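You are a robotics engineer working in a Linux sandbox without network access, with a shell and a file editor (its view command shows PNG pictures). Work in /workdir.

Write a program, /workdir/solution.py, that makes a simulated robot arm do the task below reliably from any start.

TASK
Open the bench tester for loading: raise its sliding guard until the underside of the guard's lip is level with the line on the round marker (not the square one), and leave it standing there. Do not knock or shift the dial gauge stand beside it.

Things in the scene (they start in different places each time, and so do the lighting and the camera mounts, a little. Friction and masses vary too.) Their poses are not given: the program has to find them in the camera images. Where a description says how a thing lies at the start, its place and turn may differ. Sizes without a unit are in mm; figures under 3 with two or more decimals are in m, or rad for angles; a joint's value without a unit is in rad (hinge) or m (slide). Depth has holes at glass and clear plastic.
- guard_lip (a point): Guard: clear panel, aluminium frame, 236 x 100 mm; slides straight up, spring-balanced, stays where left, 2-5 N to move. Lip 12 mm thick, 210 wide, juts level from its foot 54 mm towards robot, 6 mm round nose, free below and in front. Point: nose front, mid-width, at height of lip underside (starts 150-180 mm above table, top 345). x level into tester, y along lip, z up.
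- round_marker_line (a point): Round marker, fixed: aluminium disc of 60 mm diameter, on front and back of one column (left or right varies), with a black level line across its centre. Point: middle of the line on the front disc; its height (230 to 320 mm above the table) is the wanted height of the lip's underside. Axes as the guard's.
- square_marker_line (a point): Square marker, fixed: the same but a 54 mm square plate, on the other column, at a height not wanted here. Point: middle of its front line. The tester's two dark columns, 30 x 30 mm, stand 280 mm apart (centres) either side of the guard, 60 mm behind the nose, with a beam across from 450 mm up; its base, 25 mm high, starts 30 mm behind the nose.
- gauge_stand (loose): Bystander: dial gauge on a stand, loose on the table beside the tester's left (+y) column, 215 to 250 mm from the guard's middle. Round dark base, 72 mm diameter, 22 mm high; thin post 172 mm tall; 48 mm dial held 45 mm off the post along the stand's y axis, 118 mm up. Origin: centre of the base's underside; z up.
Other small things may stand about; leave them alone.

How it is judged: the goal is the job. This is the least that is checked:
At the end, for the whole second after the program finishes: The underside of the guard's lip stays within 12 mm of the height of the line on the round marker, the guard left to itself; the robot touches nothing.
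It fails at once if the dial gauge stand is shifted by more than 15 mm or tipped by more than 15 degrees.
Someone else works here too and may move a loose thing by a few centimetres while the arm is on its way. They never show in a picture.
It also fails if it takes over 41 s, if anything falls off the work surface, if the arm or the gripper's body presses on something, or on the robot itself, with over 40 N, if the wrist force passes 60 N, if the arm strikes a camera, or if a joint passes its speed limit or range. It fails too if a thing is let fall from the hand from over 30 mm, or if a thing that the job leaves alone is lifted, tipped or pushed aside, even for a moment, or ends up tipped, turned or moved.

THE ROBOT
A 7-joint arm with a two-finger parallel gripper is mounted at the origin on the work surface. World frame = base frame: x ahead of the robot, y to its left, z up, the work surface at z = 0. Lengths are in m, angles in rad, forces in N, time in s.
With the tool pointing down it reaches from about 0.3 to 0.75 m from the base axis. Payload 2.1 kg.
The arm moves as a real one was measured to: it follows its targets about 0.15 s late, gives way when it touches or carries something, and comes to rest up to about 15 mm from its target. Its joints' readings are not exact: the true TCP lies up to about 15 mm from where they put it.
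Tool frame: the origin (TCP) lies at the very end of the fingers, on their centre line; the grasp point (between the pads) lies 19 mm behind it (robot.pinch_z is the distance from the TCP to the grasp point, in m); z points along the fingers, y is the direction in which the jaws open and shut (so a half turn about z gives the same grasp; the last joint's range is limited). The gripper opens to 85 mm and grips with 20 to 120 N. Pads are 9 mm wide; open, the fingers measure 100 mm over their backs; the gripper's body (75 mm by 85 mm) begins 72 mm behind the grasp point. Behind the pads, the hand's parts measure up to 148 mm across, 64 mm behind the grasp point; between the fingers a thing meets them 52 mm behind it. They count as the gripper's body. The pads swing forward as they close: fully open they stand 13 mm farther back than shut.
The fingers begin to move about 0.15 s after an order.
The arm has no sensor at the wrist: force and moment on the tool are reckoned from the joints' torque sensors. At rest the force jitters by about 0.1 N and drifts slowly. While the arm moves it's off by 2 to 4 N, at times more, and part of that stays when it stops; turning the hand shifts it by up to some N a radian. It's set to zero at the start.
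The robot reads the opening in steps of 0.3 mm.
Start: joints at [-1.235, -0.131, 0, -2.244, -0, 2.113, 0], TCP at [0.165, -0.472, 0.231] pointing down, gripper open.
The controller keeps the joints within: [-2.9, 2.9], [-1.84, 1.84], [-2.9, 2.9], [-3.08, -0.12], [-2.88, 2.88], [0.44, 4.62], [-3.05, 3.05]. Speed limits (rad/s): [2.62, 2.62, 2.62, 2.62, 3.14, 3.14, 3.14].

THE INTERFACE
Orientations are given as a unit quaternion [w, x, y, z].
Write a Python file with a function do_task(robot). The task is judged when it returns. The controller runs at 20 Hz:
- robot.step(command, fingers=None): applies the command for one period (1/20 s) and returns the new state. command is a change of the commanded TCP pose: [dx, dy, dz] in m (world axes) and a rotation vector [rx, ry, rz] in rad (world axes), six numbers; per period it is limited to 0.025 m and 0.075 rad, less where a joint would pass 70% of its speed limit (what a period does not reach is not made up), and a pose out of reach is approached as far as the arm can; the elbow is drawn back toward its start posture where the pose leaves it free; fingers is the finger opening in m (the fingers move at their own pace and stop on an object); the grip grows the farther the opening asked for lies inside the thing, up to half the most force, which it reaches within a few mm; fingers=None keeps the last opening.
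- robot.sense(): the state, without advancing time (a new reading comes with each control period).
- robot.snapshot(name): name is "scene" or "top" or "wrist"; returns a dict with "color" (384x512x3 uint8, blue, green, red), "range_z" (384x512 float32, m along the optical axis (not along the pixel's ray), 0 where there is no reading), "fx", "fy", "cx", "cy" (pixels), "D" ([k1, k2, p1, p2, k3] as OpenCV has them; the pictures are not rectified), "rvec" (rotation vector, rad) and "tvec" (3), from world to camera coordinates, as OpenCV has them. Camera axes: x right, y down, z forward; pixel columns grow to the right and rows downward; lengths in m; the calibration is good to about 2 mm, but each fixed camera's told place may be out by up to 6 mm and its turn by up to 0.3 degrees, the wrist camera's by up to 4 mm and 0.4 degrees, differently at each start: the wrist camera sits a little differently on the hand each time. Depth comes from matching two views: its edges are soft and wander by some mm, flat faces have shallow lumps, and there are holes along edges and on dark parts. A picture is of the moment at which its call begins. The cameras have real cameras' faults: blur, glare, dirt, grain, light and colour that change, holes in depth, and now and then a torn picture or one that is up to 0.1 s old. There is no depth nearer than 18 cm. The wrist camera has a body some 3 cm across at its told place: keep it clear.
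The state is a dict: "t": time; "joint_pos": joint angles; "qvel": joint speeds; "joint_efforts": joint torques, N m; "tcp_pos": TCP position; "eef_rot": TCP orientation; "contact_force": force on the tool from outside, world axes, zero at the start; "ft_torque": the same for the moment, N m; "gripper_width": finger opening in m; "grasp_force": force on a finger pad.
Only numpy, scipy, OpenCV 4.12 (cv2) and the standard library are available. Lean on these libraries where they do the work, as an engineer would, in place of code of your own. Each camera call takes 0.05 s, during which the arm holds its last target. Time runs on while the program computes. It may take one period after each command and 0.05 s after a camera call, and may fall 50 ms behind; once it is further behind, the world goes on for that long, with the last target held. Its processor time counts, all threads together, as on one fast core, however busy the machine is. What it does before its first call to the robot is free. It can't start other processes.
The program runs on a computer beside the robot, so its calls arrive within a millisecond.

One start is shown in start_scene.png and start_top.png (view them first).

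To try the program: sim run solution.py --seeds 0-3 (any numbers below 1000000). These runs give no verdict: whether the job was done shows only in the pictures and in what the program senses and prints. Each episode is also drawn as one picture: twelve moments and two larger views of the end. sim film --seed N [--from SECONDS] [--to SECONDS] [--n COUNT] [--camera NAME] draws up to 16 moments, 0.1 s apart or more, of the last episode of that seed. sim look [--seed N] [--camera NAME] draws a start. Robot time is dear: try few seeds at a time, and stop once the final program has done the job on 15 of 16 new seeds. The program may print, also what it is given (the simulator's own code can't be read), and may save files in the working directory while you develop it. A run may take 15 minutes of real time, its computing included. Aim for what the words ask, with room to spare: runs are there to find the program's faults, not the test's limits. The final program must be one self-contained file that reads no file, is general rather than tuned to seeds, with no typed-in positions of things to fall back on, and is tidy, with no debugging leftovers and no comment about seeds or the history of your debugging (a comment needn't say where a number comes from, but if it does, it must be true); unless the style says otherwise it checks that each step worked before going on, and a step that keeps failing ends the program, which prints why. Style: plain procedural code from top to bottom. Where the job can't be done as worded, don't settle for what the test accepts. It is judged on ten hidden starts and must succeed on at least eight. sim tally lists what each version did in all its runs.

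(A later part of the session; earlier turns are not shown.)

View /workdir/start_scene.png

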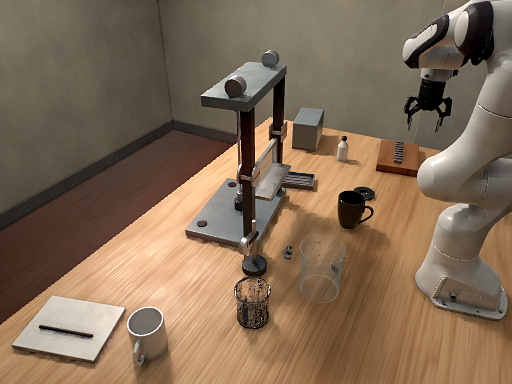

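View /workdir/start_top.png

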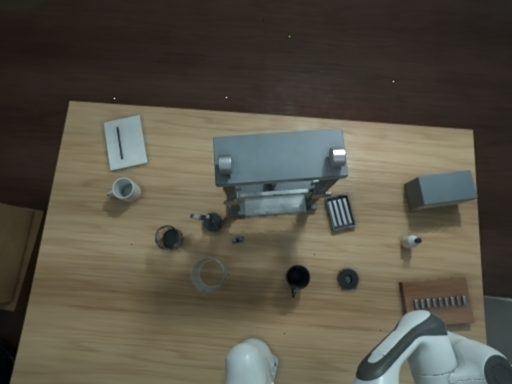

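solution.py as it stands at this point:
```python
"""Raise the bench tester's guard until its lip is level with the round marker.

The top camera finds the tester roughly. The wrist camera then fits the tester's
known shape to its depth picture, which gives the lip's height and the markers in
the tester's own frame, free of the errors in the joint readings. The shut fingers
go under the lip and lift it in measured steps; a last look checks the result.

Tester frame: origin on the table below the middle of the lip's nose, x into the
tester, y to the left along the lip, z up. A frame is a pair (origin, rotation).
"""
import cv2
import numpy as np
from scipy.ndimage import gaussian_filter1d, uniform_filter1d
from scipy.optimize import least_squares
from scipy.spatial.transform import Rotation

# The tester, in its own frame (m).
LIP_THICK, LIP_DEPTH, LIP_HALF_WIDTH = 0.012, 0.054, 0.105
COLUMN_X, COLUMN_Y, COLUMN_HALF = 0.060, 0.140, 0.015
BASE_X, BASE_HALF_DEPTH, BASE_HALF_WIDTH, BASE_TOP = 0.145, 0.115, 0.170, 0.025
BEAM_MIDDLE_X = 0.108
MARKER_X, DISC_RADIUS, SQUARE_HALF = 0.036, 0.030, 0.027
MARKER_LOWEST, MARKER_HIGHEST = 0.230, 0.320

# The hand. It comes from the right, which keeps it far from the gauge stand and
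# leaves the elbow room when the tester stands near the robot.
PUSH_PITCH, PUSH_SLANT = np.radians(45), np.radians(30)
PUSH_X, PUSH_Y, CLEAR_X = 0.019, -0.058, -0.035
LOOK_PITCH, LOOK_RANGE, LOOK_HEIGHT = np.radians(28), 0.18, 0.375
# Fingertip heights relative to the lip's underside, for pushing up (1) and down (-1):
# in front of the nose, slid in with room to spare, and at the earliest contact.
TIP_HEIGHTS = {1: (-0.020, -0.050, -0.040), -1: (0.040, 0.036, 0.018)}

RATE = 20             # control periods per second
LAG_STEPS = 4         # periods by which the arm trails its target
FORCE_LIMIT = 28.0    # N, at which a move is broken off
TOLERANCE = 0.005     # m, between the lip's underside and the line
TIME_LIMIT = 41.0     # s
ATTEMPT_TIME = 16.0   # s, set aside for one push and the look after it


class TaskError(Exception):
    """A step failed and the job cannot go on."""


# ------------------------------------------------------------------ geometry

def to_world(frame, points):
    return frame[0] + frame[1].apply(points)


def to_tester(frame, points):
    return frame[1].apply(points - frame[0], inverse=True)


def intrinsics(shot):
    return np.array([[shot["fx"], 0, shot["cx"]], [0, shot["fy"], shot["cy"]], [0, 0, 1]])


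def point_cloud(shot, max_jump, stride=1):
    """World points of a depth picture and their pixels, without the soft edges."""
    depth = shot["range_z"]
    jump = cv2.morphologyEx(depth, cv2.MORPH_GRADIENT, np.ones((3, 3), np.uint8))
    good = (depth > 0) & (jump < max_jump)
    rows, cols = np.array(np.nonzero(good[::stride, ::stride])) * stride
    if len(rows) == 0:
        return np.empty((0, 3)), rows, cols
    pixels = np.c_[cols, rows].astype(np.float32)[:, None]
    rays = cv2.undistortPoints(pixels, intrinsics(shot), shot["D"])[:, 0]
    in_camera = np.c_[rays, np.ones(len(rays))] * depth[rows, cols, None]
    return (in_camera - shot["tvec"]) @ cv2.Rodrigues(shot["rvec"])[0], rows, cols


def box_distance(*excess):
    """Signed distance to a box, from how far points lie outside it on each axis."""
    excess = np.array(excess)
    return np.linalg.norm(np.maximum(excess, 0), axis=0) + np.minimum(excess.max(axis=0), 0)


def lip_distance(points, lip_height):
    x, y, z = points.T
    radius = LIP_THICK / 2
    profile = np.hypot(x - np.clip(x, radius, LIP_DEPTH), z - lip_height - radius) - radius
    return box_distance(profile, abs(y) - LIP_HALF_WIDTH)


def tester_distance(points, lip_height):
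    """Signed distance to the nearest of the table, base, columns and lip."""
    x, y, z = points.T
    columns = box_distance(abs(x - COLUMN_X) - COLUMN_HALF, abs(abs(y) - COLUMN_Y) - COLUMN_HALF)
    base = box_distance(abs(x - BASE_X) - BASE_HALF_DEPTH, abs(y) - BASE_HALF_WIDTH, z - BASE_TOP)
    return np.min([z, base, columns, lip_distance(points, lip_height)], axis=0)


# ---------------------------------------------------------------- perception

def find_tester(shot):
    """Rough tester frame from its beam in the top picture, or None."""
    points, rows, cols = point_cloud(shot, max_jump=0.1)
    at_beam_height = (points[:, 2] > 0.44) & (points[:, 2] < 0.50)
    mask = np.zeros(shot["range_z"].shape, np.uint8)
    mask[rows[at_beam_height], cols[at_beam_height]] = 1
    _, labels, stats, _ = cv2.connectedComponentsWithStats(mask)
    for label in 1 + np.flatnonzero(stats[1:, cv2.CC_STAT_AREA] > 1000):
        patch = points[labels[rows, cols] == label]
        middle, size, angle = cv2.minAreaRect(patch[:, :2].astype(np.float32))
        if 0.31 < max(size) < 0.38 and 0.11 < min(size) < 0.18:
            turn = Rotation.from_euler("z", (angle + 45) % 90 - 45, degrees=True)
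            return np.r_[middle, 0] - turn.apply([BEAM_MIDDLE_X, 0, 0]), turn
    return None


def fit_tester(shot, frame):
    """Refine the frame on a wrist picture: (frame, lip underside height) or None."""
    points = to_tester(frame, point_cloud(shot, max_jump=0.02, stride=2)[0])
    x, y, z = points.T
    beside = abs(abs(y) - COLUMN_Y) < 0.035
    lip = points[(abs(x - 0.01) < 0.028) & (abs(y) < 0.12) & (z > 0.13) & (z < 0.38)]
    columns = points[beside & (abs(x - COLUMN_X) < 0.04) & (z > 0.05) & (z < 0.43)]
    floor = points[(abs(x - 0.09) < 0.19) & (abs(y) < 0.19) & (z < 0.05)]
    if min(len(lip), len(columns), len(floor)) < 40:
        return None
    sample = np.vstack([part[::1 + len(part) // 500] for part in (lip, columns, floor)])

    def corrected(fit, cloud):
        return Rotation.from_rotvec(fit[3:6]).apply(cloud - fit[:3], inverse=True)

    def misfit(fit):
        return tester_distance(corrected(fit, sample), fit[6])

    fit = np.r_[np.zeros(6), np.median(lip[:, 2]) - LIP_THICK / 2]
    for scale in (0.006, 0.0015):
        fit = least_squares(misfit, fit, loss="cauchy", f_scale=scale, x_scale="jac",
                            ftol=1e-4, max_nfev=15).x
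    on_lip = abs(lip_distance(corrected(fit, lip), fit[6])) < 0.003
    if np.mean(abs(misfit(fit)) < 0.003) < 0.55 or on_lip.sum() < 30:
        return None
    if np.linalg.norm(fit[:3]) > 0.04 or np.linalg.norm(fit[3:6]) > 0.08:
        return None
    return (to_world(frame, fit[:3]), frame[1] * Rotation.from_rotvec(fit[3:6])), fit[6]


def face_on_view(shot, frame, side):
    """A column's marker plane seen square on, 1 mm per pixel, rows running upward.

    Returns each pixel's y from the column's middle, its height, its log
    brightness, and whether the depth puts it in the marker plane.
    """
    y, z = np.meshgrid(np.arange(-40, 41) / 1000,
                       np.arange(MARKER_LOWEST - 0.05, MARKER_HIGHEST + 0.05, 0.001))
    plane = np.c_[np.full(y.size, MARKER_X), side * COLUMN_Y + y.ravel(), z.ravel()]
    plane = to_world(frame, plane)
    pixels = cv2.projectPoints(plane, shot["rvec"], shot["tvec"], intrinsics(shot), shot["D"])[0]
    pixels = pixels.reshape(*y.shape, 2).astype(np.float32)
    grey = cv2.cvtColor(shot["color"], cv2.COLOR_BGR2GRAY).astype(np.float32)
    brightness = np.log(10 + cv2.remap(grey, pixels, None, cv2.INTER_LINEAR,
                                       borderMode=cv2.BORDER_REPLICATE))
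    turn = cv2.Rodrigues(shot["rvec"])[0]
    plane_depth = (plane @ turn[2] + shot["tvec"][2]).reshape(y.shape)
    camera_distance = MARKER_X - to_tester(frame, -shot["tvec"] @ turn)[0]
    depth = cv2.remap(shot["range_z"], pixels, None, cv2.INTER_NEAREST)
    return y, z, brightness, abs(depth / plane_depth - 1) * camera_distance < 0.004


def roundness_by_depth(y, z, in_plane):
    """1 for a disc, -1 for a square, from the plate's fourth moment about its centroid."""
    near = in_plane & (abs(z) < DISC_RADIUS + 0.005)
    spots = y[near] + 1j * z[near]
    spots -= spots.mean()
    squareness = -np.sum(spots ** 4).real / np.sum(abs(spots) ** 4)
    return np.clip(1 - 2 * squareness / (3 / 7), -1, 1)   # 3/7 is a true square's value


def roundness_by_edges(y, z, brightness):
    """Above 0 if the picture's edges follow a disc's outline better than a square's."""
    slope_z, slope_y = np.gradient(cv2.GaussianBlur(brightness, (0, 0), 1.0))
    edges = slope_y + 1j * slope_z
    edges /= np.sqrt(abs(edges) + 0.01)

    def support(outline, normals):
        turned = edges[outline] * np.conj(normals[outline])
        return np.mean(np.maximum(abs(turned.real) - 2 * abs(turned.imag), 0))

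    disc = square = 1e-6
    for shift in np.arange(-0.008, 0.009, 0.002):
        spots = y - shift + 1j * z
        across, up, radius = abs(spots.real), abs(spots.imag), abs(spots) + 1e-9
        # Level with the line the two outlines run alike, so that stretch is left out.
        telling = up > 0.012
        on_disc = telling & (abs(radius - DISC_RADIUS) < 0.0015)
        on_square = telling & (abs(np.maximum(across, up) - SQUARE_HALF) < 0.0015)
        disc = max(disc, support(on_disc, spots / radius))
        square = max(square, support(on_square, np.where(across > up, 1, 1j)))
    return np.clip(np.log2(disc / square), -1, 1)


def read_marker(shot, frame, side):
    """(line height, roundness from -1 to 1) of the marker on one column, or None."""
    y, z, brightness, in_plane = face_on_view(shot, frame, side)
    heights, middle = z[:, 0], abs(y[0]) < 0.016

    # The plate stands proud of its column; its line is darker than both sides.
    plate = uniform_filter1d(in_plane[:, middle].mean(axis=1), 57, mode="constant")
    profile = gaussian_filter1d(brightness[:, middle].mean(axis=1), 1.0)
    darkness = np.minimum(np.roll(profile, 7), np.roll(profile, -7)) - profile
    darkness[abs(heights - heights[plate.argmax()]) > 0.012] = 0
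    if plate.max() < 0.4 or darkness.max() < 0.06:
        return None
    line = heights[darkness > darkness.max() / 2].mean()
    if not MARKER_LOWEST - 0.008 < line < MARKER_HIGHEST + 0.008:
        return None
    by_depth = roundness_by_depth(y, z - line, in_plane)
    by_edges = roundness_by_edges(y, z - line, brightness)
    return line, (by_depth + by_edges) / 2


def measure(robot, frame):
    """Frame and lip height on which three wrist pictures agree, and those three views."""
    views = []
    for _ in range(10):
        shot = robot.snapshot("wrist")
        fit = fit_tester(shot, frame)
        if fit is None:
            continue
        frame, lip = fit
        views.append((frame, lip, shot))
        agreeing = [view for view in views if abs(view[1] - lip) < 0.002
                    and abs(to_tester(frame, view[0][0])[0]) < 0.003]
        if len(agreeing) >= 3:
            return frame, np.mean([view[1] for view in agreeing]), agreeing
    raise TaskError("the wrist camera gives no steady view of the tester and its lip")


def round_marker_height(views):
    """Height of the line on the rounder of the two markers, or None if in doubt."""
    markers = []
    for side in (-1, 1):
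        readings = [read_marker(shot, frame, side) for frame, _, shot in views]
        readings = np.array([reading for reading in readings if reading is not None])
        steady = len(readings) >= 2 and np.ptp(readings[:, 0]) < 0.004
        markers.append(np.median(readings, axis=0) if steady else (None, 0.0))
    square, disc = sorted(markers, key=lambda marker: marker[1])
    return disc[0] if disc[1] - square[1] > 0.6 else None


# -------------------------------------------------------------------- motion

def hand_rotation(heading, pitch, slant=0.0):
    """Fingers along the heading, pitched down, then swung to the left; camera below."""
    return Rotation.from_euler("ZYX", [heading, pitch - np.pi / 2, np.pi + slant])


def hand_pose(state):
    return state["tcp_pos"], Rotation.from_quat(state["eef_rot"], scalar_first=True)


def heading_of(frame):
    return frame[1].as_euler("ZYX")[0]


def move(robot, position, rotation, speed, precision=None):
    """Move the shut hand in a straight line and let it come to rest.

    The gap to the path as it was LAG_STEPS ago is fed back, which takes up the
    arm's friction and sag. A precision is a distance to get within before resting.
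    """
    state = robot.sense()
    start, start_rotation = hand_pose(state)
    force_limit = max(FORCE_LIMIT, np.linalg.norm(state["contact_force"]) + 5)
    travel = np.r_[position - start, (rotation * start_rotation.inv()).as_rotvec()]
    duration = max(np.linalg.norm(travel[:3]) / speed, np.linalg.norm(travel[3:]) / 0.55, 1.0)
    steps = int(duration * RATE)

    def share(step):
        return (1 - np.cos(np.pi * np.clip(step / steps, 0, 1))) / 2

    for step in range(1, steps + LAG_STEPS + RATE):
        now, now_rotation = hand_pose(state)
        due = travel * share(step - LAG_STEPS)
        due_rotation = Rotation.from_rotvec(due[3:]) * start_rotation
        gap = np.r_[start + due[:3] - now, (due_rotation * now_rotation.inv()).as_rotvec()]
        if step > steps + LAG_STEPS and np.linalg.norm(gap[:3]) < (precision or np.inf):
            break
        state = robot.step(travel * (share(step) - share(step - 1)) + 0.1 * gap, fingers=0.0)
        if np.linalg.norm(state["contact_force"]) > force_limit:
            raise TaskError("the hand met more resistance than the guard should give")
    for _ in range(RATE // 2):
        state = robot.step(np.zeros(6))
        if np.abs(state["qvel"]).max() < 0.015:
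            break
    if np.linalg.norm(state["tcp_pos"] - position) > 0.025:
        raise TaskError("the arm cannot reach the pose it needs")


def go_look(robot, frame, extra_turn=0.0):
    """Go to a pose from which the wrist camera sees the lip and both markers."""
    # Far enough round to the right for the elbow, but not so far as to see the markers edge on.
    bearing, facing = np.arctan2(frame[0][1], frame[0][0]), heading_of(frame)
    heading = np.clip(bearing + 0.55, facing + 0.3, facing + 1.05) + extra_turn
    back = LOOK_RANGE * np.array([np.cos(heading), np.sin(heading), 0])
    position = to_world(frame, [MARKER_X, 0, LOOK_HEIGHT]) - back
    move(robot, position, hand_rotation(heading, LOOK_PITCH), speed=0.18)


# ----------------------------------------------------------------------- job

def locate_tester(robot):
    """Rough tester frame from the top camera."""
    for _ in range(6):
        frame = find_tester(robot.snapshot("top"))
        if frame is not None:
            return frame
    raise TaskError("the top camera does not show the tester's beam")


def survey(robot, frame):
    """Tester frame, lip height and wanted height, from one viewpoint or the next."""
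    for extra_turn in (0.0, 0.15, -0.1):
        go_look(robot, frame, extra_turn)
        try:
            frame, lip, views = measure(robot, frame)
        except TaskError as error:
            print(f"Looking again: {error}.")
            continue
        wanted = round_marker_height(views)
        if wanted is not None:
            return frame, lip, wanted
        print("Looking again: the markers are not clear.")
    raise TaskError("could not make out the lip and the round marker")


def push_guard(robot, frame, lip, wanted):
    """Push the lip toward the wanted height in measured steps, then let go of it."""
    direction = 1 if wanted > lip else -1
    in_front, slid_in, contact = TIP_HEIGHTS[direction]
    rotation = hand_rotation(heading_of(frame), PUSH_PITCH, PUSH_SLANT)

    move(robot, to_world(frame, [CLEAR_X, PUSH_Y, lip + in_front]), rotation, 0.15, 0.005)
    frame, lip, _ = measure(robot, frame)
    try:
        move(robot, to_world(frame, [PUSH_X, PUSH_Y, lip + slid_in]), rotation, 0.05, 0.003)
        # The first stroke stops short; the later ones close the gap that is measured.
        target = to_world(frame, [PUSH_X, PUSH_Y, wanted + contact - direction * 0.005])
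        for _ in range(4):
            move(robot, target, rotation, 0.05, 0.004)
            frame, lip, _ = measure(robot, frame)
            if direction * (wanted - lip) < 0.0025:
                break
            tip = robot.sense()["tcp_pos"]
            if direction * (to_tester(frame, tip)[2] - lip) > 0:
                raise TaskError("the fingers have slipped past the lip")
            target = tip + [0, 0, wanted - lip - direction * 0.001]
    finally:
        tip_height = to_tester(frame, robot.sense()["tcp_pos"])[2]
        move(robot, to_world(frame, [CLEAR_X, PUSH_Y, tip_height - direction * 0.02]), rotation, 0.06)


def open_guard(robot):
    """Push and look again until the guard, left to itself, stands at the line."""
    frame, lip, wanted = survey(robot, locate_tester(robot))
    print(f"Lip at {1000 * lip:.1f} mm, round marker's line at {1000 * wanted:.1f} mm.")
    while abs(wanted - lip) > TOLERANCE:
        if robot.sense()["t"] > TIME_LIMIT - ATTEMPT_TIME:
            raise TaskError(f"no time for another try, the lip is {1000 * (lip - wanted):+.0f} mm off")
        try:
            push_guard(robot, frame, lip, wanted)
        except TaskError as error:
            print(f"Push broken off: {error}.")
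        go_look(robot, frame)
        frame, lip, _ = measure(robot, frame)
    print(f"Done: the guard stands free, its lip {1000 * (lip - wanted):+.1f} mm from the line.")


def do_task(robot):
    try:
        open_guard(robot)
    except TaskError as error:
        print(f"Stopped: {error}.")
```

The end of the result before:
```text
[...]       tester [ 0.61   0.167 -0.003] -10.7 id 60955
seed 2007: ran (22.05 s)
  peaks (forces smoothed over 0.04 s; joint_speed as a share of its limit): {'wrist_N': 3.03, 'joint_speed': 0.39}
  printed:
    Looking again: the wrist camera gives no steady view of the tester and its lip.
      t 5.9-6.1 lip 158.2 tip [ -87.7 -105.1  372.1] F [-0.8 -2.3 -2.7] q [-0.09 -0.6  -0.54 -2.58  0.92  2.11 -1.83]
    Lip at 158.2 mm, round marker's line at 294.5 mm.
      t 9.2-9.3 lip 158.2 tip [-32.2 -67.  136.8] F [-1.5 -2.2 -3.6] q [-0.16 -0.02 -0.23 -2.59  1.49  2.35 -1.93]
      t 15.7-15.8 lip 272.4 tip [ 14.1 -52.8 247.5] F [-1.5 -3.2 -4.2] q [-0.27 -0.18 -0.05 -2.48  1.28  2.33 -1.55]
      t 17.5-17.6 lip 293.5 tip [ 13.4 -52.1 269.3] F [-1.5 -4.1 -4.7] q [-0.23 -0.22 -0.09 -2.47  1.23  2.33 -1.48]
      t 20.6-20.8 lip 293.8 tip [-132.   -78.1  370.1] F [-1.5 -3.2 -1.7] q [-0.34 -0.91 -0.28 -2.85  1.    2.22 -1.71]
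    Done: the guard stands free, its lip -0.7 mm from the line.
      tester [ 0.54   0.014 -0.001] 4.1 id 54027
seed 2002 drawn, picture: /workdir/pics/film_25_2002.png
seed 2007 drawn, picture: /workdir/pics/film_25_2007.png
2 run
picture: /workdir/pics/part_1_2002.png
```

```bash
cd /workdir; cat > t6.py <<'E'
from solution import *
import pickle,glob
np.set_printoptions(precision=1,suppress=True,linewidth=200)
rows=[]
for f,ks in(('data/r_60955.pkl',(5,)),('data/r_54027.pkl',(0,))):
    D=pickle.load(open(f,'rb'))
    for i,(sh,fr,r) in enumerate(D['all']):
        print(i,fr[0]*1e3,'->',None if r is None else (r[0][0]*1e3,r[0][1].as_euler('xyz',degrees=True),round(r[1]*1e3,1)))
    for k in ks:
        sh=D['all'][k][0];fr=D['all'][3 if k else 0][1];Q=to_tester(fr,point_cloud(sh,.02)[0])
        Q=Q[(abs(Q[:,0]-.1)<.19)&(abs(Q[:,1])<.2)&(Q[:,2]>-.02)&(Q[:,2]<.4)];row=[]
        for ax in((0,2),(1,2),(0,1)):
            im=np.zeros((640,600,3),np.uint8);q=((Q+[.1,.2,.02])*1500).astype(int);m=Q[:,2]>(.045 if ax==(0,1) else -1)
            im[639-q[m,ax[1]],q[m,ax[0]]]=255;im[:,::150]=70;im[39::150]=70;row.append(im)
        c=np.zeros((640,512,3),np.uint8);c[:384]=sh['color'][::-1,::-1];c[384:,:341]=cv2.resize(cv2.applyColorMap(np.clip(sh['range_z']*400,0,255).astype(np.uint8),20)[::-1,::-1],(341,256))
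        rows.append(np.hstack(row+[c]))
cv2.imwrite('a.png',np.vstack(rows))
E
python3 t6.py
```

View /workdir/a.png

```text
0 [595.9 191.    0. ] -> (array([609.8, 167.3,  -3.4]), array([ -1.1,  -1.2, -10.7]), np.float64(173.8))
1 [609.8 167.3  -3.4] -> (array([609.9, 167. ,  -3.3]), array([ -1.1,  -1.2, -10.7]), np.float64(173.9))
2 [609.9 167.   -3.3] -> (array([609.6, 167.2,  -3.3]), array([ -1.1,  -1.2, -10.7]), np.float64(173.8))
3 [609.6 167.2  -3.3] -> None
4 [609.6 167.2  -3.3] -> None
5 [609.6 167.2  -3.3] -> (array([583.1, 185.2,  -2.6]), array([ -1.2,  -0.8, -14.4]), np.float64(172.3))
6 [583.1 185.2  -2.6] -> (array([587.4, 186. ,  -2.5]), array([ -1.1,  -0.9, -16.1]), np.float64(170.6))
7 [587.4 186.   -2.5] -> (array([583.1, 185.5,  -2.8]), array([ -1.1,  -0.9, -14.4]), np.float64(171.1))
8 [583.1 185.5  -2.8] -> (array([583.4, 185.2,  -2.7]), array([ -1.2,  -0.9, -14.5]), np.float64(170.8))
9 [583.4 185.2  -2.7] -> (array([591. , 182.6,  -1.3]), array([ -1.2,  -1.3, -16.4]), np.float64(173.3))
10 [591.  182.6  -1.3] -> (array([590.8, 182.5,  -1.1]), array([ -1.2,  -1.2, -16.4]), np.float64(173.4))
11 [590.8 182.5  -1.1] -> (array([590.8, 182.3,  -1.3]), array([ -1.2,  -1.2, -16.4]), np.float64(173.6))
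12 [609.6 167.2  -3.3] -> (array([609.5, 166.9,  -3.5]), array([ -1.1,  -1.2, -10.8]), np.float64(174.3))
13 [609.5 166.9  -3.5] -> (array([609.3, 166.8,  -3.7]), array([ -1.2,  -1.1, -10.9]), np.float64(174.4))
14 [609.3 166.8  -3.7] -> (array([609.4, 166.9,  -3.7]), array([ -1.2,  -1.2, -10.8]), np.float64(174.4))
15 [609.4 166.9  -3.7] -> None
16 [609.4 166.9  -3.7] -> None
17 [609.4 166.9  -3.7] -> None
18 [609.4 166.9  -3.7] -> None
19 [609.4 166.9  -3.7] -> (array([600.1, 176.2,  -2.3]), array([-1.4, -0.6, -9.9]), np.float64(174.0))
20 [600.1 176.2  -2.3] -> (array([600.1, 176.3,  -2.3]), array([-1.4, -0.6, -9.9]), np.float64(174.0))
21 [600.1 176.3  -2.3] -> (array([600. , 176.2,  -2.3]), array([-1.4, -0.6, -9.9]), np.float64(173.9))
22 [600.  176.2  -2.3] -> (array([603.3, 172.5,  -0.7]), array([ -1.5,  -0.9, -10.2]), np.float64(235.5))
23 [603.3 172.5  -0.7] -> (array([603.4, 172.5,  -0.7]), array([ -1.4,  -0.9, -10.3]), np.float64(235.5))
24 [603.4 172.5  -0.7] -> (array([603.3, 172.7,  -0.8]), array([ -1.4,  -0.9, -10.3]), np.float64(235.5))
25 [603.3 172.7  -0.8] -> (array([605. , 171.8,  -0.1]), array([ -1.4,  -1.1, -10.4]), np.float64(260.8))
26 [605.  171.8  -0.1] -> (array([604.7, 171.6,  -0.1]), array([ -1.4,  -1.1, -10.4]), np.float64(260.7))
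27 [604.7 171.6  -0.1] -> (array([604.9, 171.9,  -0.1]), array([ -1.4,  -1.1, -10.4]), np.float64(260.8))
28 [609.4 166.9  -3.7] -> (array([609.3, 167.3,  -3.6]), array([ -1.1,  -1.2, -10.8]), np.float64(260.9))
29 [609.3 167.3  -3.6] -> (array([609.6, 167.1,  -3.6]), array([ -1.1,  -1.2, -10.8]), np.float64(260.9))
30 [609.6 167.1  -3.6] -> (array([609.2, 167.3,  -3.6]), array([ -1.1,  -1.1, -10.8]), np.float64(261.3))
0 [546.3  34.2   0. ] -> None
1 [546.3  34.2   0. ] -> None
2 [546.3  34.2   0. ] -> None
3 [546.3  34.2   0. ] -> None
4 [546.3  34.2   0. ] -> None
5 [546.3  34.2   0. ] -> None
6 [546.3  34.2   0. ] -> None
7 [546.3  34.2   0. ] -> None
8 [546.3  34.2   0. ] -> None
9 [546.3  34.2   0. ] -> None
10 [546.3  34.2   0. ] -> (array([539.6,  14.4,  -1.1]), array([-1.6, -0.4,  4.2]), np.float64(169.9))
11 [539.6  14.4  -1.1] -> (array([540.3,  13.9,  -1.1]), array([-1.6, -0.5,  4.1]), np.float64(158.1))
12 [540.3  13.9  -1.1] -> (array([540. ,  14.3,  -1.3]), array([-1.6, -0.4,  4.1]), np.float64(158.5))
13 [540.   14.3  -1.3] -> (array([540.3,  14.2,  -1. ]), array([-1.7, -0.5,  4.1]), np.float64(158.1))
14 [540.3  14.2  -1. ] -> (array([537.4,  21.9,  -0.3]), array([-1.6, -0.2,  5. ]), np.float64(158.3))
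15 [537.4  21.9  -0.3] -> (array([537.4,  21.7,  -0.3]), array([-1.6, -0.2,  5. ]), np.float64(158.2))
16 [537.4  21.7  -0.3] -> (array([537.4,  22. ,  -0.2]), array([-1.5, -0.3,  5. ]), np.float64(158.0))
17 [537.4  22.   -0.2] -> (array([541.2,  17.5,   1.8]), array([-1.7, -0.5,  4.5]), np.float64(272.6))
18 [541.2  17.5   1.8] -> (array([541.3,  17.7,   1.8]), array([-1.6, -0.6,  4.6]), np.float64(272.3))
19 [541.3  17.7   1.8] -> (array([541.4,  17.6,   1.8]), array([-1.7, -0.5,  4.6]), np.float64(272.3))
20 [541.4  17.6   1.8] -> (array([541.9,  17.1,   2.2]), array([-1.6, -0.6,  4.5]), np.float64(293.4))
21 [541.9  17.1   2.2] -> (array([542. ,  17. ,   2.1]), array([-1.6, -0.6,  4.5]), np.float64(293.7))
22 [542.   17.    2.1] -> (array([541.9,  16.3,   2.2]), array([-1.7, -0.5,  4.5]), np.float64(293.5))
23 [540.3  14.2  -1. ] -> (array([540.1,  14.5,   1.3]), array([-1.5, -0.4,  4.1]), np.float64(294.1))
24 [540.1  14.5   1.3] -> (array([539.9,  14.3,   1.5]), array([-1.7, -0.3,  4. ]), np.float64(293.6))
25 [539.9  14.3   1.5] -> (array([539.9,  14.1,   1.6]), array([-1.6, -0.3,  4.1]), np.float64(293.7))
```

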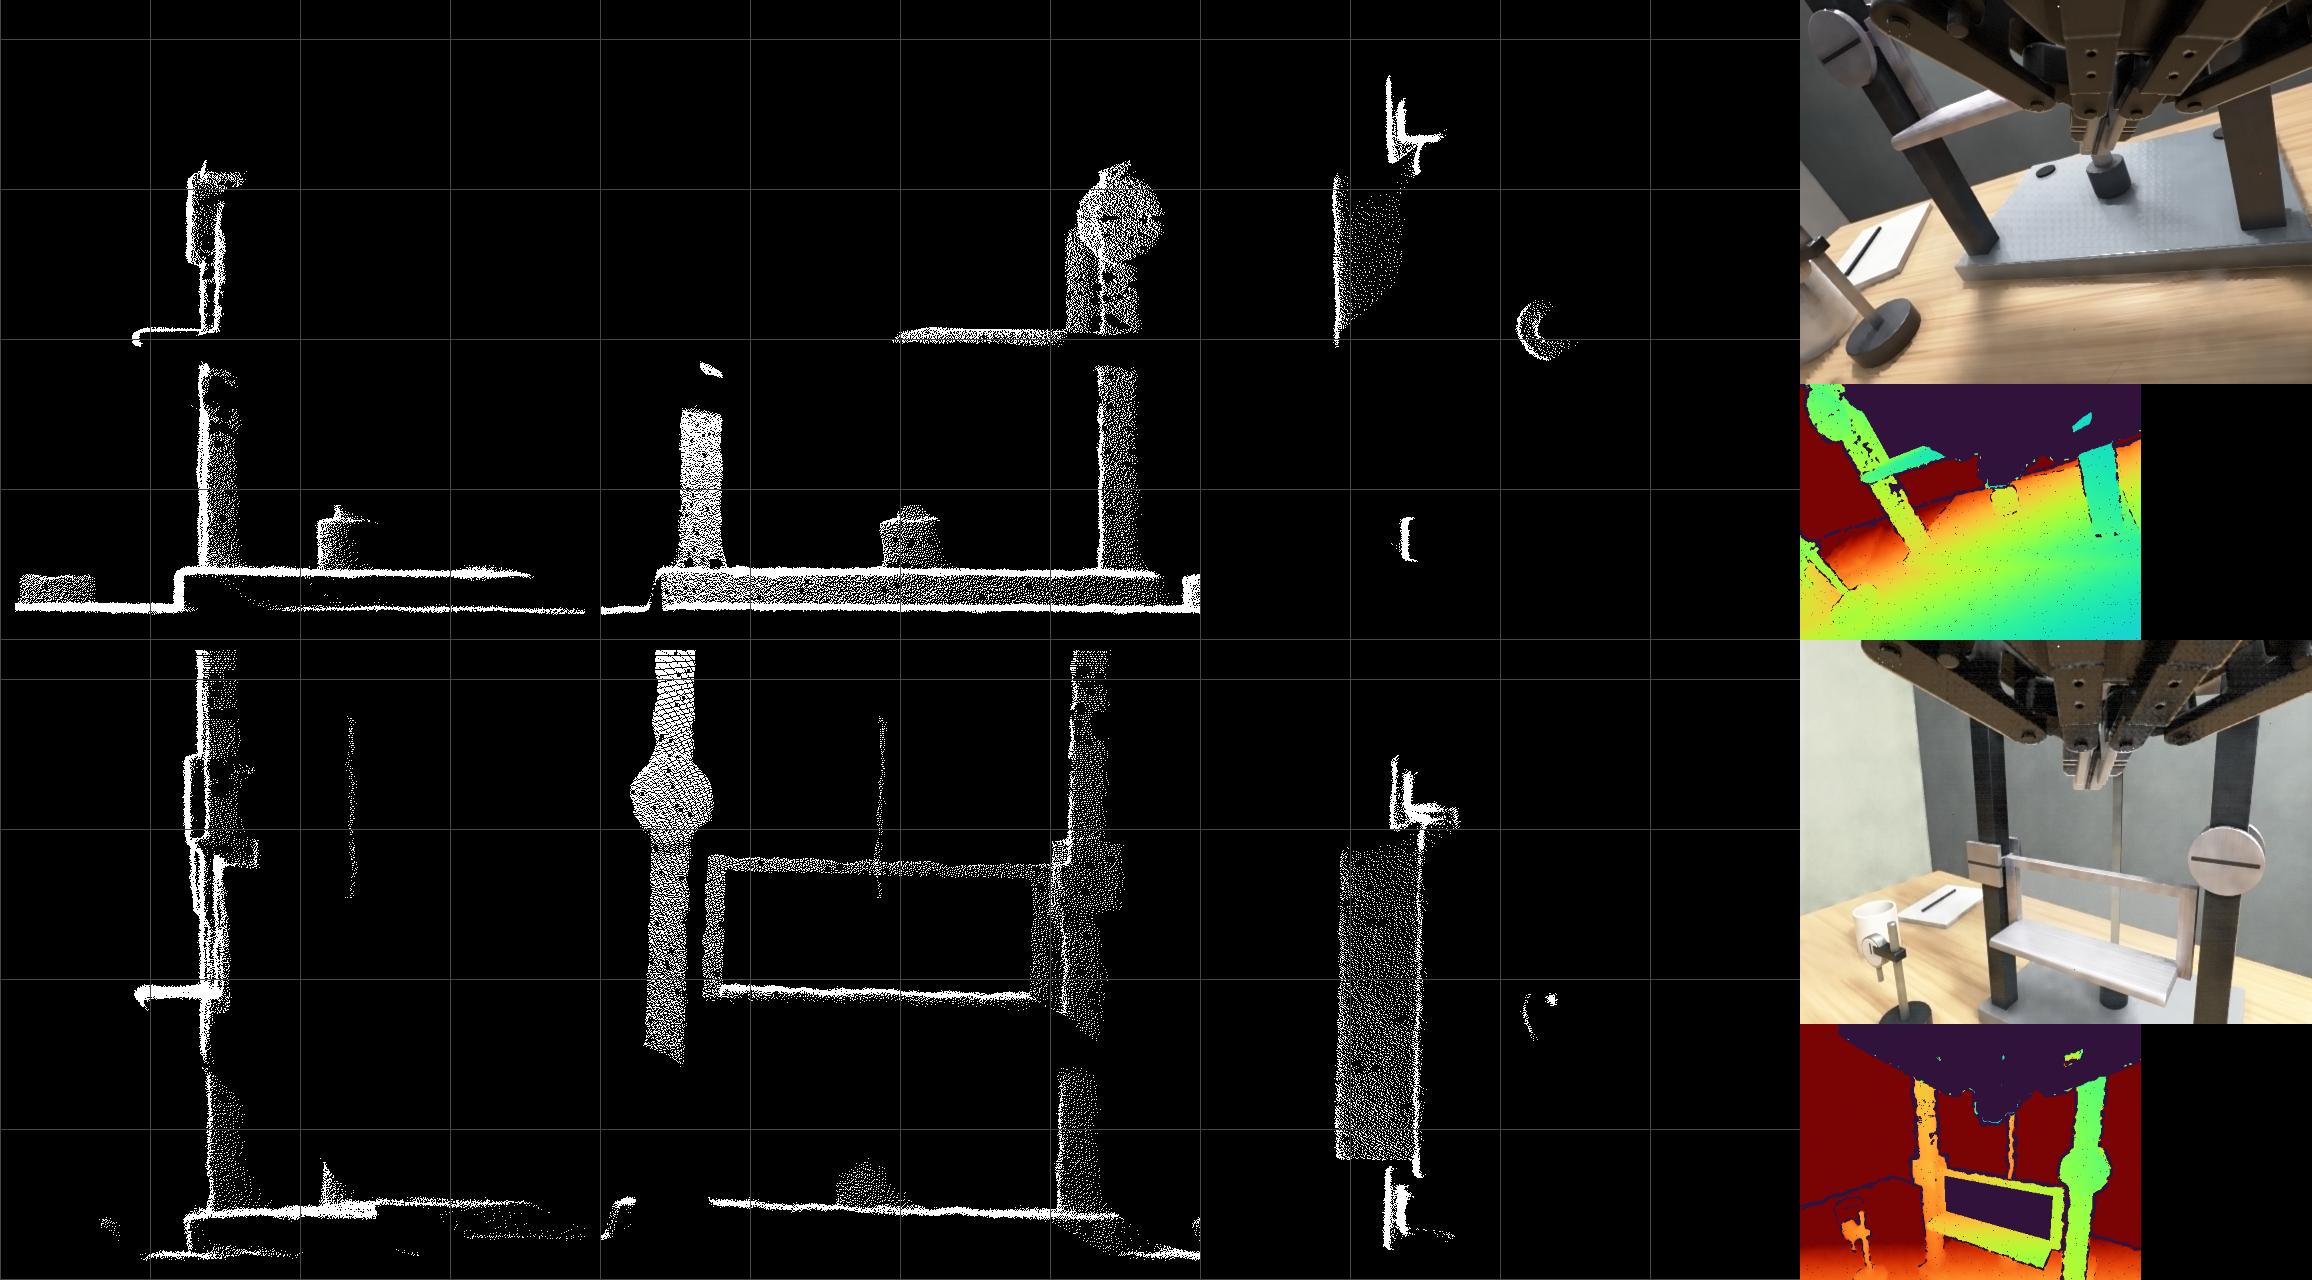

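```bash
cd /workdir; cp solution.py old.py; python3 - <<'E'
s=open('solution.py').read()
def rep(a,b):
    global s
    assert a in s,a
    s=s.replace(a,b)
a=s.index("def lip_distance");b=s.index("# ---------------------------------------------------------------- perception")
s=s[:a]+'''# The parts are modelled without their hidden faces, so a fit cannot settle on those.

def lip_distance(points, lip_height):
    """Signed distance to the lip's top and round nose."""
    x, _, z = points.T
    radius = LIP_THICK / 2
    return box_distance(radius - x, z - lip_height - radius) - radius


def column_distance(points):
    """Signed distance to the columns' fronts and sides."""
    x, y, _ = points.T
    return box_distance(COLUMN_FRONT - x, abs(abs(y) - COLUMN_Y) - COLUMN_HALF_WIDTH)


def floor_distance(points):
    """Signed distance to the table and the tester's base."""
    x, y, z = points.T
    return np.minimum(z, box_distance(BASE_FRONT - x, abs(y) - BASE_HALF_WIDTH, z - BASE_TOP))


'''+s[b:]
rep("LIP_THICK, LIP_DEPTH, LIP_HALF_WIDTH = 0.012, 0.054, 0.105","LIP_THICK = 0.012")
rep("COLUMN_X, COLUMN_Y, COLUMN_HALF = 0.060, 0.140, 0.015","COLUMN_FRONT, COLUMN_Y, COLUMN_HALF_WIDTH = 0.045, 0.140, 0.015")
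rep("BASE_X, BASE_HALF_DEPTH, BASE_HALF_WIDTH, BASE_TOP = 0.145, 0.115, 0.170, 0.025","BASE_FRONT, BASE_HALF_WIDTH, BASE_TOP = 0.030, 0.170, 0.025")
a=s.index("def fit_tester");b=s.index("def face_on_view")
s=s[:a]+'''def fit_tester(shot, frame):
    """Refine the frame on a wrist picture: (frame, lip underside height) or None."""
    points = to_tester(frame, point_cloud(shot, max_jump=0.02, stride=2)[0])

    # fit: the frame's shift (3) and turn (3), then the lip's height.
    def corrected(fit, cloud):
        return Rotation.from_rotvec(fit[3:6]).apply(cloud - fit[:3], inverse=True)

    def misfits(fit, lip, columns, floor):
        return (lip_distance(corrected(fit, lip), fit[6]),
                column_distance(corrected(fit, columns)), floor_distance(corrected(fit, floor)))

    # Each round picks every part's points afresh, within a narrower margin.
    fit = np.zeros(7)
    for margin, loss, scale in ((0.030, "soft_l1", 0.003), (0.015, "cauchy", 0.003),
                                (0.008, "cauchy", 0.0015)):
        x, y, z = corrected(fit, points).T
        lip = (x > -margin) & (x < 0.035) & (abs(y) < 0.105 - margin) & (z > 0.13) & (z < 0.38)
        columns = ((abs(abs(y) - COLUMN_Y) < COLUMN_HALF_WIDTH + margin)
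                   & (abs(x - COLUMN_FRONT - 0.01) < 0.01 + margin) & (z > 0.05) & (z < 0.43))
        floor = (x > -0.1) & (x < 0.23) & (abs(y) < 0.19) & (z < 0.04)
        if min(lip.sum(), columns.sum(), floor.sum()) < 30:
            return None
        parts = [points[part][::1 + part.sum() // 400] for part in (lip, columns, floor)]
        fit[6] = np.percentile(z[lip], 75) - LIP_THICK
        fit = least_squares(lambda trial: np.concatenate(misfits(trial, *parts)), fit,
                            loss=loss, f_scale=scale, ftol=1e-3, max_nfev=15).x

    matched = [np.mean(abs(misfit) < 0.003) for misfit in misfits(fit, *parts)]
    DBG.append(matched)
    if min(matched) < 0.5 or np.linalg.norm(fit[:3]) > 0.05 or np.linalg.norm(fit[3:6]) > 0.08:
        return None
    return (to_world(frame, fit[:3]), frame[1] * Rotation.from_rotvec(fit[3:6])), fit[6]


DBG=[]
'''+s[b:]
open('solution.py','w').write(s)
E
cat > t7.py <<'E'
from solution import *
import pickle,glob,time
np.set_printoptions(precision=1,suppress=True,linewidth=200)
rng=np.random.default_rng(0);cases=[]
for f in sorted(glob.glob('data/r_*')):
    A=pickle.load(open(f,'rb'))['all'];cases+=[(f+str(i),a[0],A[0][1]) for i,a in enumerate(A) if i%3==0]
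for f in sorted(glob.glob('data/p_*')):
    D=pickle.load(open(f,'rb'));fr=find_tester(D['start']['top']);cases+=[(f+k,D[k]['wrist'],fr) for k in('look','pre','in','up','out','look2','look3')]
for nm,sh,fr in cases:
    t=time.process_time();r=fit_tester(sh,fr);t=time.process_time()-t
    if r is None: print(nm,None,DBG[-1]);continue
    r=fit_tester(sh,r[0]);m=DBG[-1];E=[];bad=0
    for i in range(25):
        p=(to_world(r[0],rng.uniform(-1,1,3)*[.02,.028,.008]),r[0][1]*Rotation.from_rotvec(rng.uniform(-1,1,3)*.03))
        q=fit_tester(sh,p)
        if q is None: bad+=1
        else: E.append(np.r_[to_tester(r[0],to_world(q[0],[0,-.05,q[1]]))[:2]-[0,-.05],q[1]-r[1]])
    print(nm[5:],'%.2fs'%t,r[0][0]*1e3,'lip %.1f'%(r[1]*1e3),np.array(m)*100,'rej',bad,'maxerr',abs(np.array(E)).max(0)*1e3)
E
OMP_NUM_THREADS=1 python3 t7.py
```

```text
r_54027.pkl0 0.05s [541.3  14.2   1.4] lip 158.4 [99.7 87.4 91.5] rej 0 maxerr [6.2 1.8 0.3]
r_54027.pkl3 0.05s [541.8  14.7   1.2] lip 158.5 [99.7 85.7 91.4] rej 0 maxerr [0.1 0.4 0.2]
r_54027.pkl6 0.04s [541.4  14.9   1.5] lip 158.2 [99.4 86.  90.8] rej 1 maxerr [0.1 0.3 0.1]
r_54027.pkl9 0.05s [541.4  14.5   1.2] lip 158.4 [99.1 86.9 91.4] rej 1 maxerr [0.1 0.4 0.2]
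r_54027.pkl12 0.05s [539.8  14.7  -1.1] lip 158.2 [99.7 86.2 93.4] rej 0 maxerr [0.8 0.6 0.2]
r_54027.pkl15 0.05s [537.3  22.5  -0.2] lip 158.1 [99.1 87.2 96.2] rej 1 maxerr [0.1 0.2 0.2]
r_54027.pkl18 0.05s [541.5  17.6   1.7] lip 272.5 [98.8 97.9 96.2] rej 1 maxerr [0.1 0.2 0.1]
r_54027.pkl21 0.05s [542.   17.    2.3] lip 293.6 [99.2 95.9 96.9] rej 1 maxerr [0.1 0.2 0.2]
r_54027.pkl24 0.05s [539.9  14.2   1.7] lip 293.5 [100.   88.9  92. ] rej 0 maxerr [0.1 0.4 0.1]
r_60955.pkl0 0.05s [609.9 167.2  -3.3] lip 173.8 [100.   88.8  87.4] rej 1 maxerr [ 6.1 27.3  0.4]
r_60955.pkl3 0.05s [600.3 176.8  -2.3] lip 173.7 [98.8 85.  97.2] rej 0 maxerr [0.1 0.3 0.2]
r_60955.pkl6 0.03s [600.2 176.6  -2.3] lip 173.5 [99.6 82.5 96.5] rej 0 maxerr [0.1 0.2 0.2]
r_60955.pkl9 0.03s [603.6 173.7  -0.6] lip 173.8 [99.7 94.7 97. ] rej 0 maxerr [0.1 0.3 0.2]
r_60955.pkl12 0.03s [609.4 166.7  -3.4] lip 174.2 [99.5 86.5 89.8] rej 0 maxerr [ 5.9 29.4  0.2]
r_60955.pkl15 0.04s [600.2 176.7  -2.4] lip 173.9 [98.4 83.9 98. ] rej 0 maxerr [0.1 0.3 0.1]
r_60955.pkl18 0.03s [600.3 176.3  -2.3] lip 173.8 [99.6 84.7 97.7] rej 0 maxerr [0.1 0.2 0.1]
r_60955.pkl21 0.05s [600.  176.4  -2.4] lip 173.9 [99.2 83.4 96.2] rej 0 maxerr [0.1 0.2 0.2]
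r_60955.pkl24 0.05s [603.5 172.7  -0.6] lip 235.4 [98.5 96.  97.7] rej 0 maxerr [0.1 0.2 0.1]
r_60955.pkl27 0.05s [604.8 172.    0.1] lip 260.6 [99.5 97.9 97.2] rej 0 maxerr [0.1 0.1 0.1]
r_60955.pkl30 0.04s [609.  166.8  -3.5] lip 261.2 [100.   87.   91.8] rej 0 maxerr [0.3 0.2 0.2]
p_531.pkllook 0.04s [527.7  41.1   1. ] lip 164.3 [99.7 70.4 96.4] rej 0 maxerr [0.1 0.2 0.2]
p_531.pklpre 0.07s [523.8  47.5   1.2] lip 164.0 [99.  89.4 97.2] rej 0 maxerr [0.1 0.2 0.2]
p_531.pklin 0.05s [524.2  46.9   1.8] lip 162.3 [99.  90.1 97.7] rej 0 maxerr [0.2 0.3 0.1]
p_531.pklup 0.05s [528.3  42.2   4.3] lip 285.6 [97.6 95.9 94.9] rej 1 maxerr [0.1 0.1 0.1]
p_531.pklout 0.06s [527.7  43.6   4.1] lip 285.5 [95.8 96.5 96.9] rej 0 maxerr [0.1 0.3 0.2]
p_531.pkllook2 0.04s [526.7  41.    0.7] lip 285.7 [100.   75.8  92.6] rej 0 maxerr [0.2 0.3 0.1]
p_531.pkllook3 0.04s [525.6  40.1  -0.8] lip 285.9 [99.6 86.1 90.7] rej 0 maxerr [0.1 0.1 0.2]
p_632.pkllook 0.04s [627.2  34.3   1.2] lip 180.8 [99.7 72.2 95.9] rej 0 maxerr [0.2 0.4 0.1]
p_632.pklpre 0.05s [622.3  41.3   2.5] lip 180.2 [98.2 98.7 97.7] rej 0 maxerr [0.1 0.1 0.2]
p_632.pklin 0.04s [623.3  40.8   3.2] lip 180.2 [98.4 95.7 97.7] rej 0 maxerr [0.1 0.1 0.1]
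p_632.pklup 0.05s [626.6  35.7   4.9] lip 287.6 [98.7 92.5 96.4] rej 0 maxerr [ 0.6 29.6  0.1]
p_632.pklout 0.04s [625.4  37.2   4.5] lip 287.2 [97.1 96.6 97.2] rej 1 maxerr [0.2 0.3 0.2]
p_632.pkllook2 0.03s [627.1  34.6   1.3] lip 288.1 [98.2 75.7 96.2] rej 0 maxerr [0.1 0.3 0.1]
p_632.pkllook3 0.03s [624.1  33.   -0.5] lip 287.8 [100.   90.3  93.4] rej 0 maxerr [0.1 0.2 0.1]
```

```bash
cd /workdir; cat > t8.py <<'E'
from solution import *
import pickle,glob,time
np.set_printoptions(precision=1,suppress=True,linewidth=200)
rng=np.random.default_rng(1);cases=[]
for f in sorted(glob.glob('data/r_*')):
    A=pickle.load(open(f,'rb'))['all'];cases+=[(f+str(i),A[i][0],A[0][1]) for i in(0,12,15,24)]
for f in sorted(glob.glob('data/p_*')):
    D=pickle.load(open(f,'rb'));fr=find_tester(D['start']['top']);cases+=[(f+k,D[k]['wrist'],fr) for k in('up','look3')]
n=0
for nm,sh,fr in cases:
    r=fit_tester(sh,fr);r=fit_tester(sh,r[0]);print(nm,'real init',to_tester(r[0],to_world(fr,[0,0,.25]))*1e3-[0,0,250])
    for i in range(60):
        p=(to_world(r[0],rng.uniform(-1,1,3)*[.02,.03,.008]),r[0][1]*Rotation.from_rotvec(rng.uniform(-1,1,3)*.03))
        q=fit_tester(sh,p);e=None if q is None else np.r_[to_tester(r[0],to_world(q[0],[0,-.05,q[1]]))[:2]-[0,-.05],q[1]-r[1]]*1e3
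        if q is None or abs(e).max()>2: n+=1;print('    init',to_tester(r[0],to_world(p,[0,0,.25]))*1e3-[0,0,250],e,np.array(DBG[-1])*100)
print(n)
E
OMP_NUM_THREADS=1 python3 t8.py
```

```text
data/r_54027.pkl0 real init [ 8.5 12.4 -1. ]
    init [15.4 10.3  5. ] None [99.1 88.3 91.5]
data/r_54027.pkl12 real init [ 9.3 12.2  1.5]
    init [-16.2  21.1  -5.5] [-5.9  1.3 -0.3] [89.6 82.6 90.3]
data/r_54027.pkl15 real init [10.7  4.1  0.4]
data/r_54027.pkl24 real init [ 9.  12.3 -1.3]
    init [20.6  5.7  6.4] None [99.4 87.6 92. ]
    init [15.1 14.5  0.2] None [99.4 89.7 92.3]
data/r_60955.pkl0 real init [-12.9  16.2   3.9]
    init [-18.   18.5  -4.5] None [95.5 49.2 87.5]
    init [-17.  -20.2  -8. ] [ -6.  -27.2  -0. ] [92.8 66.1 86.1]
    init [-14.2 -25.3   0.3] [ -5.8 -26.6   0.3] [93.5 65.3 85.8]
    init [-24.5 -24.5  -6.4] [ -6.2 -27.5  -0.1] [93.3 66.3 84.2]
    init [ -7.  -17.4  -7.8] [ -5.9 -26.1   0.1] [94.7 53.9 86.6]
    init [-21.9 -21.7   1.4] None [93.  35.9 87.8]
    init [-14.3 -22.9  -1.1] [ -5.9 -27.1   0.2] [93.8 61.1 84.8]
    init [-11.3 -17.6  -7. ] [ -6.1 -26.9   0.3] [94.3 63.2 84. ]
    init [ 10.9 -27.7  -1.3] [ -6.  -27.1   0.1] [93.  65.  85.3]
data/r_60955.pkl12 real init [-12.7  16.    4.1]
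    init [14.3  6.5 -1.9] None [99.5 87.  90.1]
    init [-11.9 -24.2   2. ] [ -5.8 -27.   -0.3] [91.9 65.7 86.2]
    init [ 13.5 -26.6   0.1] [  0.  -29.4  -0.3] [79.5 64.5 90.4]
    init [ -2.7 -29.1   2.7] [ -6.1 -27.2  -0.3] [92.  68.7 88.1]
    init [  7.7 -32.4  -6.7] [ -5.9 -26.7   0.3] [92.2 64.5 88.3]
    init [-11.3 -26.    6.7] [ -5.7 -26.9  -0.3] [92.3 64.6 89.9]
    init [ -9.4 -30.3   5.2] [ -5.7 -26.9  -0.2] [92.5 64.7 88.6]
data/r_60955.pkl15 real init [-4.1  7.4  2.7]
data/r_60955.pkl24 real init [-6.6 10.4  1.1]
data/p_531.pklup real init [-5.7  6.5 -3.9]
    init [23.2 28.6 -6.2] None [97.6 95.4 95.1]
    init [23.5 25.8 -5.6] None [97.6 96.6 94.9]
    init [21.7 15.7  3.3] None [97.6 96.6 94.9]
    init [22.5 -2.5  0.9] None [97.6 96.4 94.9]
data/p_531.pkllook3 real init [-4.1  8.9  1.2]
    init [ 16.5 -33.   -3. ] None [99.6 87.4 92.5]
    init [  8.8 -31.4  -0.1] [ -0.6 -29.   -0.2] [92.1 65.4 82.5]
data/p_632.pklup real init [-1.4  9.6 -4.4]
    init [ 4.2 33.7  2.8] None [98.3 93.3 97.4]
    init [  9.5 -26.3   5.8] [  0.6 -30.   -0. ] [99.5 59.7 94.2]
    init [-17.5 -31.7   6.6] [  0.4 -29.8   0. ] [99.5 57.1 95.2]
data/p_632.pkllook3 real init [-0.7 13.1  1.1]
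    init [-20.3  18.   -5.3] [-5.4  2.1 -0.8] [78.8 60.3 93.4]
    init [25.2  1.4 -1.5] [-5.6  1.9 -0.6] [77.9 59.3 93.2]
    init [-22.4  27.2  -7.6] [-5.9  2.  -0.7] [78.  57.8 92.6]
32
```

```bash
cd /workdir; python3 - <<'E'
s=open('solution.py').read()
def rep(a,b):
    global s
    assert a in s,a
    s=s.replace(a,b)
rep("""(z > 0.13) & (z < 0.38)
""","""(z > 0.13) & (z < 0.38)
        counts, levels = np.histogram(z[lip], bins=50, range=(0.13, 0.38))
        lip &= abs(z - levels[counts.argmax()]) < 0.02
""")
rep("""    matched = [np.mean(abs(misfit) < 0.003) for misfit in misfits(fit, *parts)]
    DBG.append(matched)
    if min(matched) < 0.5 or np.linalg.norm(fit[:3]) > 0.05 or np.linalg.norm(fit[3:6]) > 0.08:
        return None
""","""    matched = np.array([np.mean(abs(misfit) < 0.003) for misfit in misfits(fit, *parts)])
    DBG.append(matched)
    if np.any(matched < (0.85, 0.7, 0.7)):
        return None
    if np.linalg.norm(fit[:3]) > 0.05 or np.linalg.norm(fit[3:6]) > 0.08:
        return None
""")
open('solution.py','w').write(s)
E
OMP_NUM_THREADS=1 python3 t8.py
```

```text
data/r_54027.pkl0 real init [ 8.5 12.4 -1. ]
    init [15.4 10.3  5. ] None [99.1 88.3 91.5]
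data/r_54027.pkl12 real init [ 9.3 12.2  1.5]
    init [-16.2  21.1  -5.5] [-5.9  1.3 -0.3] [89.6 82.6 90.3]
data/r_54027.pkl15 real init [10.7  4.1  0.4]
data/r_54027.pkl24 real init [ 9.  12.3 -1.3]
    init [20.6  5.7  6.4] None [99.4 87.6 92. ]
    init [15.1 14.5  0.2] None [99.4 89.7 92.3]
data/r_60955.pkl0 real init [-12.9  16.2   3.9]
    init [-18.   18.5  -4.5] None [95.5 49.2 87.5]
    init [-17.  -20.2  -8. ] None [92.8 66.1 86.1]
    init [-14.2 -25.3   0.3] None [93.5 65.3 85.8]
    init [-24.5 -24.5  -6.4] None [93.3 66.3 84.2]
    init [ -7.  -17.4  -7.8] None [94.7 53.9 86.6]
    init [-21.9 -21.7   1.4] None [93.  35.9 87.8]
    init [-14.3 -22.9  -1.1] None [93.8 61.1 84.8]
    init [-11.3 -17.6  -7. ] None [94.3 63.2 84. ]
    init [ 10.9 -27.7  -1.3] None [93.  65.  85.3]
data/r_60955.pkl12 real init [-12.7  16.    4.1]
    init [14.3  6.5 -1.9] None [99.5 87.  90.1]
    init [-11.9 -24.2   2. ] None [91.9 65.7 86.2]
    init [ 13.5 -26.6   0.1] None [94.3 64.  90.7]
    init [ -2.7 -29.1   2.7] None [92.  68.7 88.1]
    init [  7.7 -32.4  -6.7] None [92.5 67.5 87.5]
    init [-11.3 -26.    6.7] None [92.3 64.6 89.9]
    init [ -9.4 -30.3   5.2] None [92.5 64.7 88.6]
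data/r_60955.pkl15 real init [-4.1  7.4  2.7]
data/r_60955.pkl24 real init [-6.6 10.4  1.1]
data/p_531.pklup real init [-5.7  6.5 -3.9]
    init [23.2 28.6 -6.2] None [97.6 95.4 95.1]
    init [23.5 25.8 -5.6] None [97.6 96.6 94.9]
    init [21.7 15.7  3.3] None [97.6 96.6 94.9]
    init [22.5 -2.5  0.9] None [97.6 96.4 94.9]
data/p_531.pkllook3 real init [-4.1  8.9  1.2]
    init [ 16.5 -33.   -3. ] None [99.6 87.4 92.5]
    init [  8.8 -31.4  -0.1] None [92.1 65.4 82.5]
data/p_632.pklup real init [-1.4  9.6 -4.4]
    init [ 4.2 33.7  2.8] None [98.3 93.3 97.4]
    init [  9.5 -26.3   5.8] None [99.5 59.7 94.2]
    init [-17.5 -31.7   6.6] None [99.5 57.1 95.2]
data/p_632.pkllook3 real init [-0.7 13.1  1.1]
    init [-20.3  18.   -5.3] None [78.8 60.3 93.4]
    init [-22.4  27.2  -7.6] None [78.  57.8 92.6]
31
```

```bash
cd /workdir; cat > t9.py <<'E'
import solution as S
from solution import *
import pickle
np.set_printoptions(precision=1,suppress=True,linewidth=200)
A=pickle.load(open('data/r_54027.pkl','rb'))['all'];sh=A[24][0]
r=fit_tester(sh,A[0][1]);rng=np.random.default_rng(0);LS=S.least_squares;T=[]
def ls(f,x,**k):
    o=LS(f,x,**k);T.append((x*1e3,o.x*1e3,o.nfev,o.status));return o
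S.least_squares=ls;n=0
for i in range(200):
    T.clear();d=rng.uniform(-1,1,3)*[.02,.03,.008];w=rng.uniform(-1,1,3)*.03
    q=fit_tester(sh,(to_world(r[0],d),r[0][1]*Rotation.from_rotvec(w)))
    if q is None:
        print(d*1e3,w*1e3,*T,sep='\n   ');n+=1
        if n>3:break
E
python3 t9.py
```

```text
[17.1 28.1 -7.8]
   [21.8 28.9 27.4]
   (array([  0.,   0.,   0.,   0.,   0.,   0., 302.]), array([-59.2, -14.1,   6.7, -25.2, -27.2, -52.8, 292.2]), 14, 2)
[12.4  3.6 -3.4]
   [-5.2 19.1  7.6]
   (array([  0. ,   0. ,   0. ,   0. ,   0. ,   0. , 297.4]), array([-121.2,   -7.3,   -0.8,    7.3,  -26.1,   15.8,  293.5]), 9, 2)
[18.4 -7.8  0.8]
   [  5.6  20.9 -21.3]
   (array([  0. ,   0. ,   0. ,   0. ,   0. ,   0. , 293.1]), array([-67.3,   9.1,  -3.3,  -5.6, -25.6,   9.7, 293.2]), 15, 0)
[15.2 18.7  2.7]
   [27.5 25.5 14.9]
   (array([  0. ,   0. ,   0. ,   0. ,   0. ,   0. , 291.7]), array([-276.6,  -11.4,   -9.2,  -33.3,  -25.6,  -20.8,  292.3]), 15, 0)
```

```bash
cd /workdir; python3 - <<'E'
s=open('solution.py').read()
def rep(a,b):
    global s
    assert a in s,a
    s=s.replace(a,b)
rep("LIP_THICK = 0.012","LIP_THICK, LIP_DEPTH, LIP_HALF_WIDTH = 0.012, 0.054, 0.105")
rep("COLUMN_FRONT, COLUMN_Y, COLUMN_HALF_WIDTH = 0.045, 0.140, 0.015","COLUMN_FRONT, COLUMN_BACK, COLUMN_Y, COLUMN_HALF_WIDTH = 0.045, 0.075, 0.140, 0.015")
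rep("(abs(y) < 0.105 - margin) & (z > 0.13) & (z < 0.38)","(abs(y) < LIP_HALF_WIDTH - margin)")
rep("Signed distance to the lip's","Distance to the lip's");rep("Signed distance to the columns'","Distance to the columns'")
rep("""    return box_distance(radius - x, z - lip_height - radius) - radius
""","""    to_faces = box_distance(radius - x, z - lip_height - radius) - radius
    return np.hypot(to_faces, np.maximum(x - LIP_DEPTH, 0))
""")
rep("""    return box_distance(COLUMN_FRONT - x, abs(abs(y) - COLUMN_Y) - COLUMN_HALF_WIDTH)
""","""    to_faces = box_distance(COLUMN_FRONT - x, abs(abs(y) - COLUMN_Y) - COLUMN_HALF_WIDTH)
    return np.hypot(to_faces, np.maximum(x - COLUMN_BACK, 0))
""")
rep("(0.008, \"cauchy\", 0.0015)","(0.010, \"cauchy\", 0.0015)")
open('solution.py','w').write(s)
E
OMP_NUM_THREADS=1 python3 t8.py;OMP_NUM_THREADS=1 python3 t7.py
```

```text
Traceback (most recent call last):
  File "/workdir/t8.py", line 11, in <module>
    r=fit_tester(sh,fr);r=fit_tester(sh,r[0]);print(nm,'real init',to_tester(r[0],to_world(fr,[0,0,.25]))*1e3-[0,0,250])
                                                                             ~^^^
TypeError: 'NoneType' object is not subscriptable
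Traceback (most recent call last):
  File "/workdir/t7.py", line 14, in <module>
    p=(to_world(r[0],rng.uniform(-1,1,3)*[.02,.028,.008]),r[0][1]*Rotation.from_rotvec(rng.uniform(-1,1,3)*.03))
                ~^^^
TypeError: 'NoneType' object is not subscriptable
```

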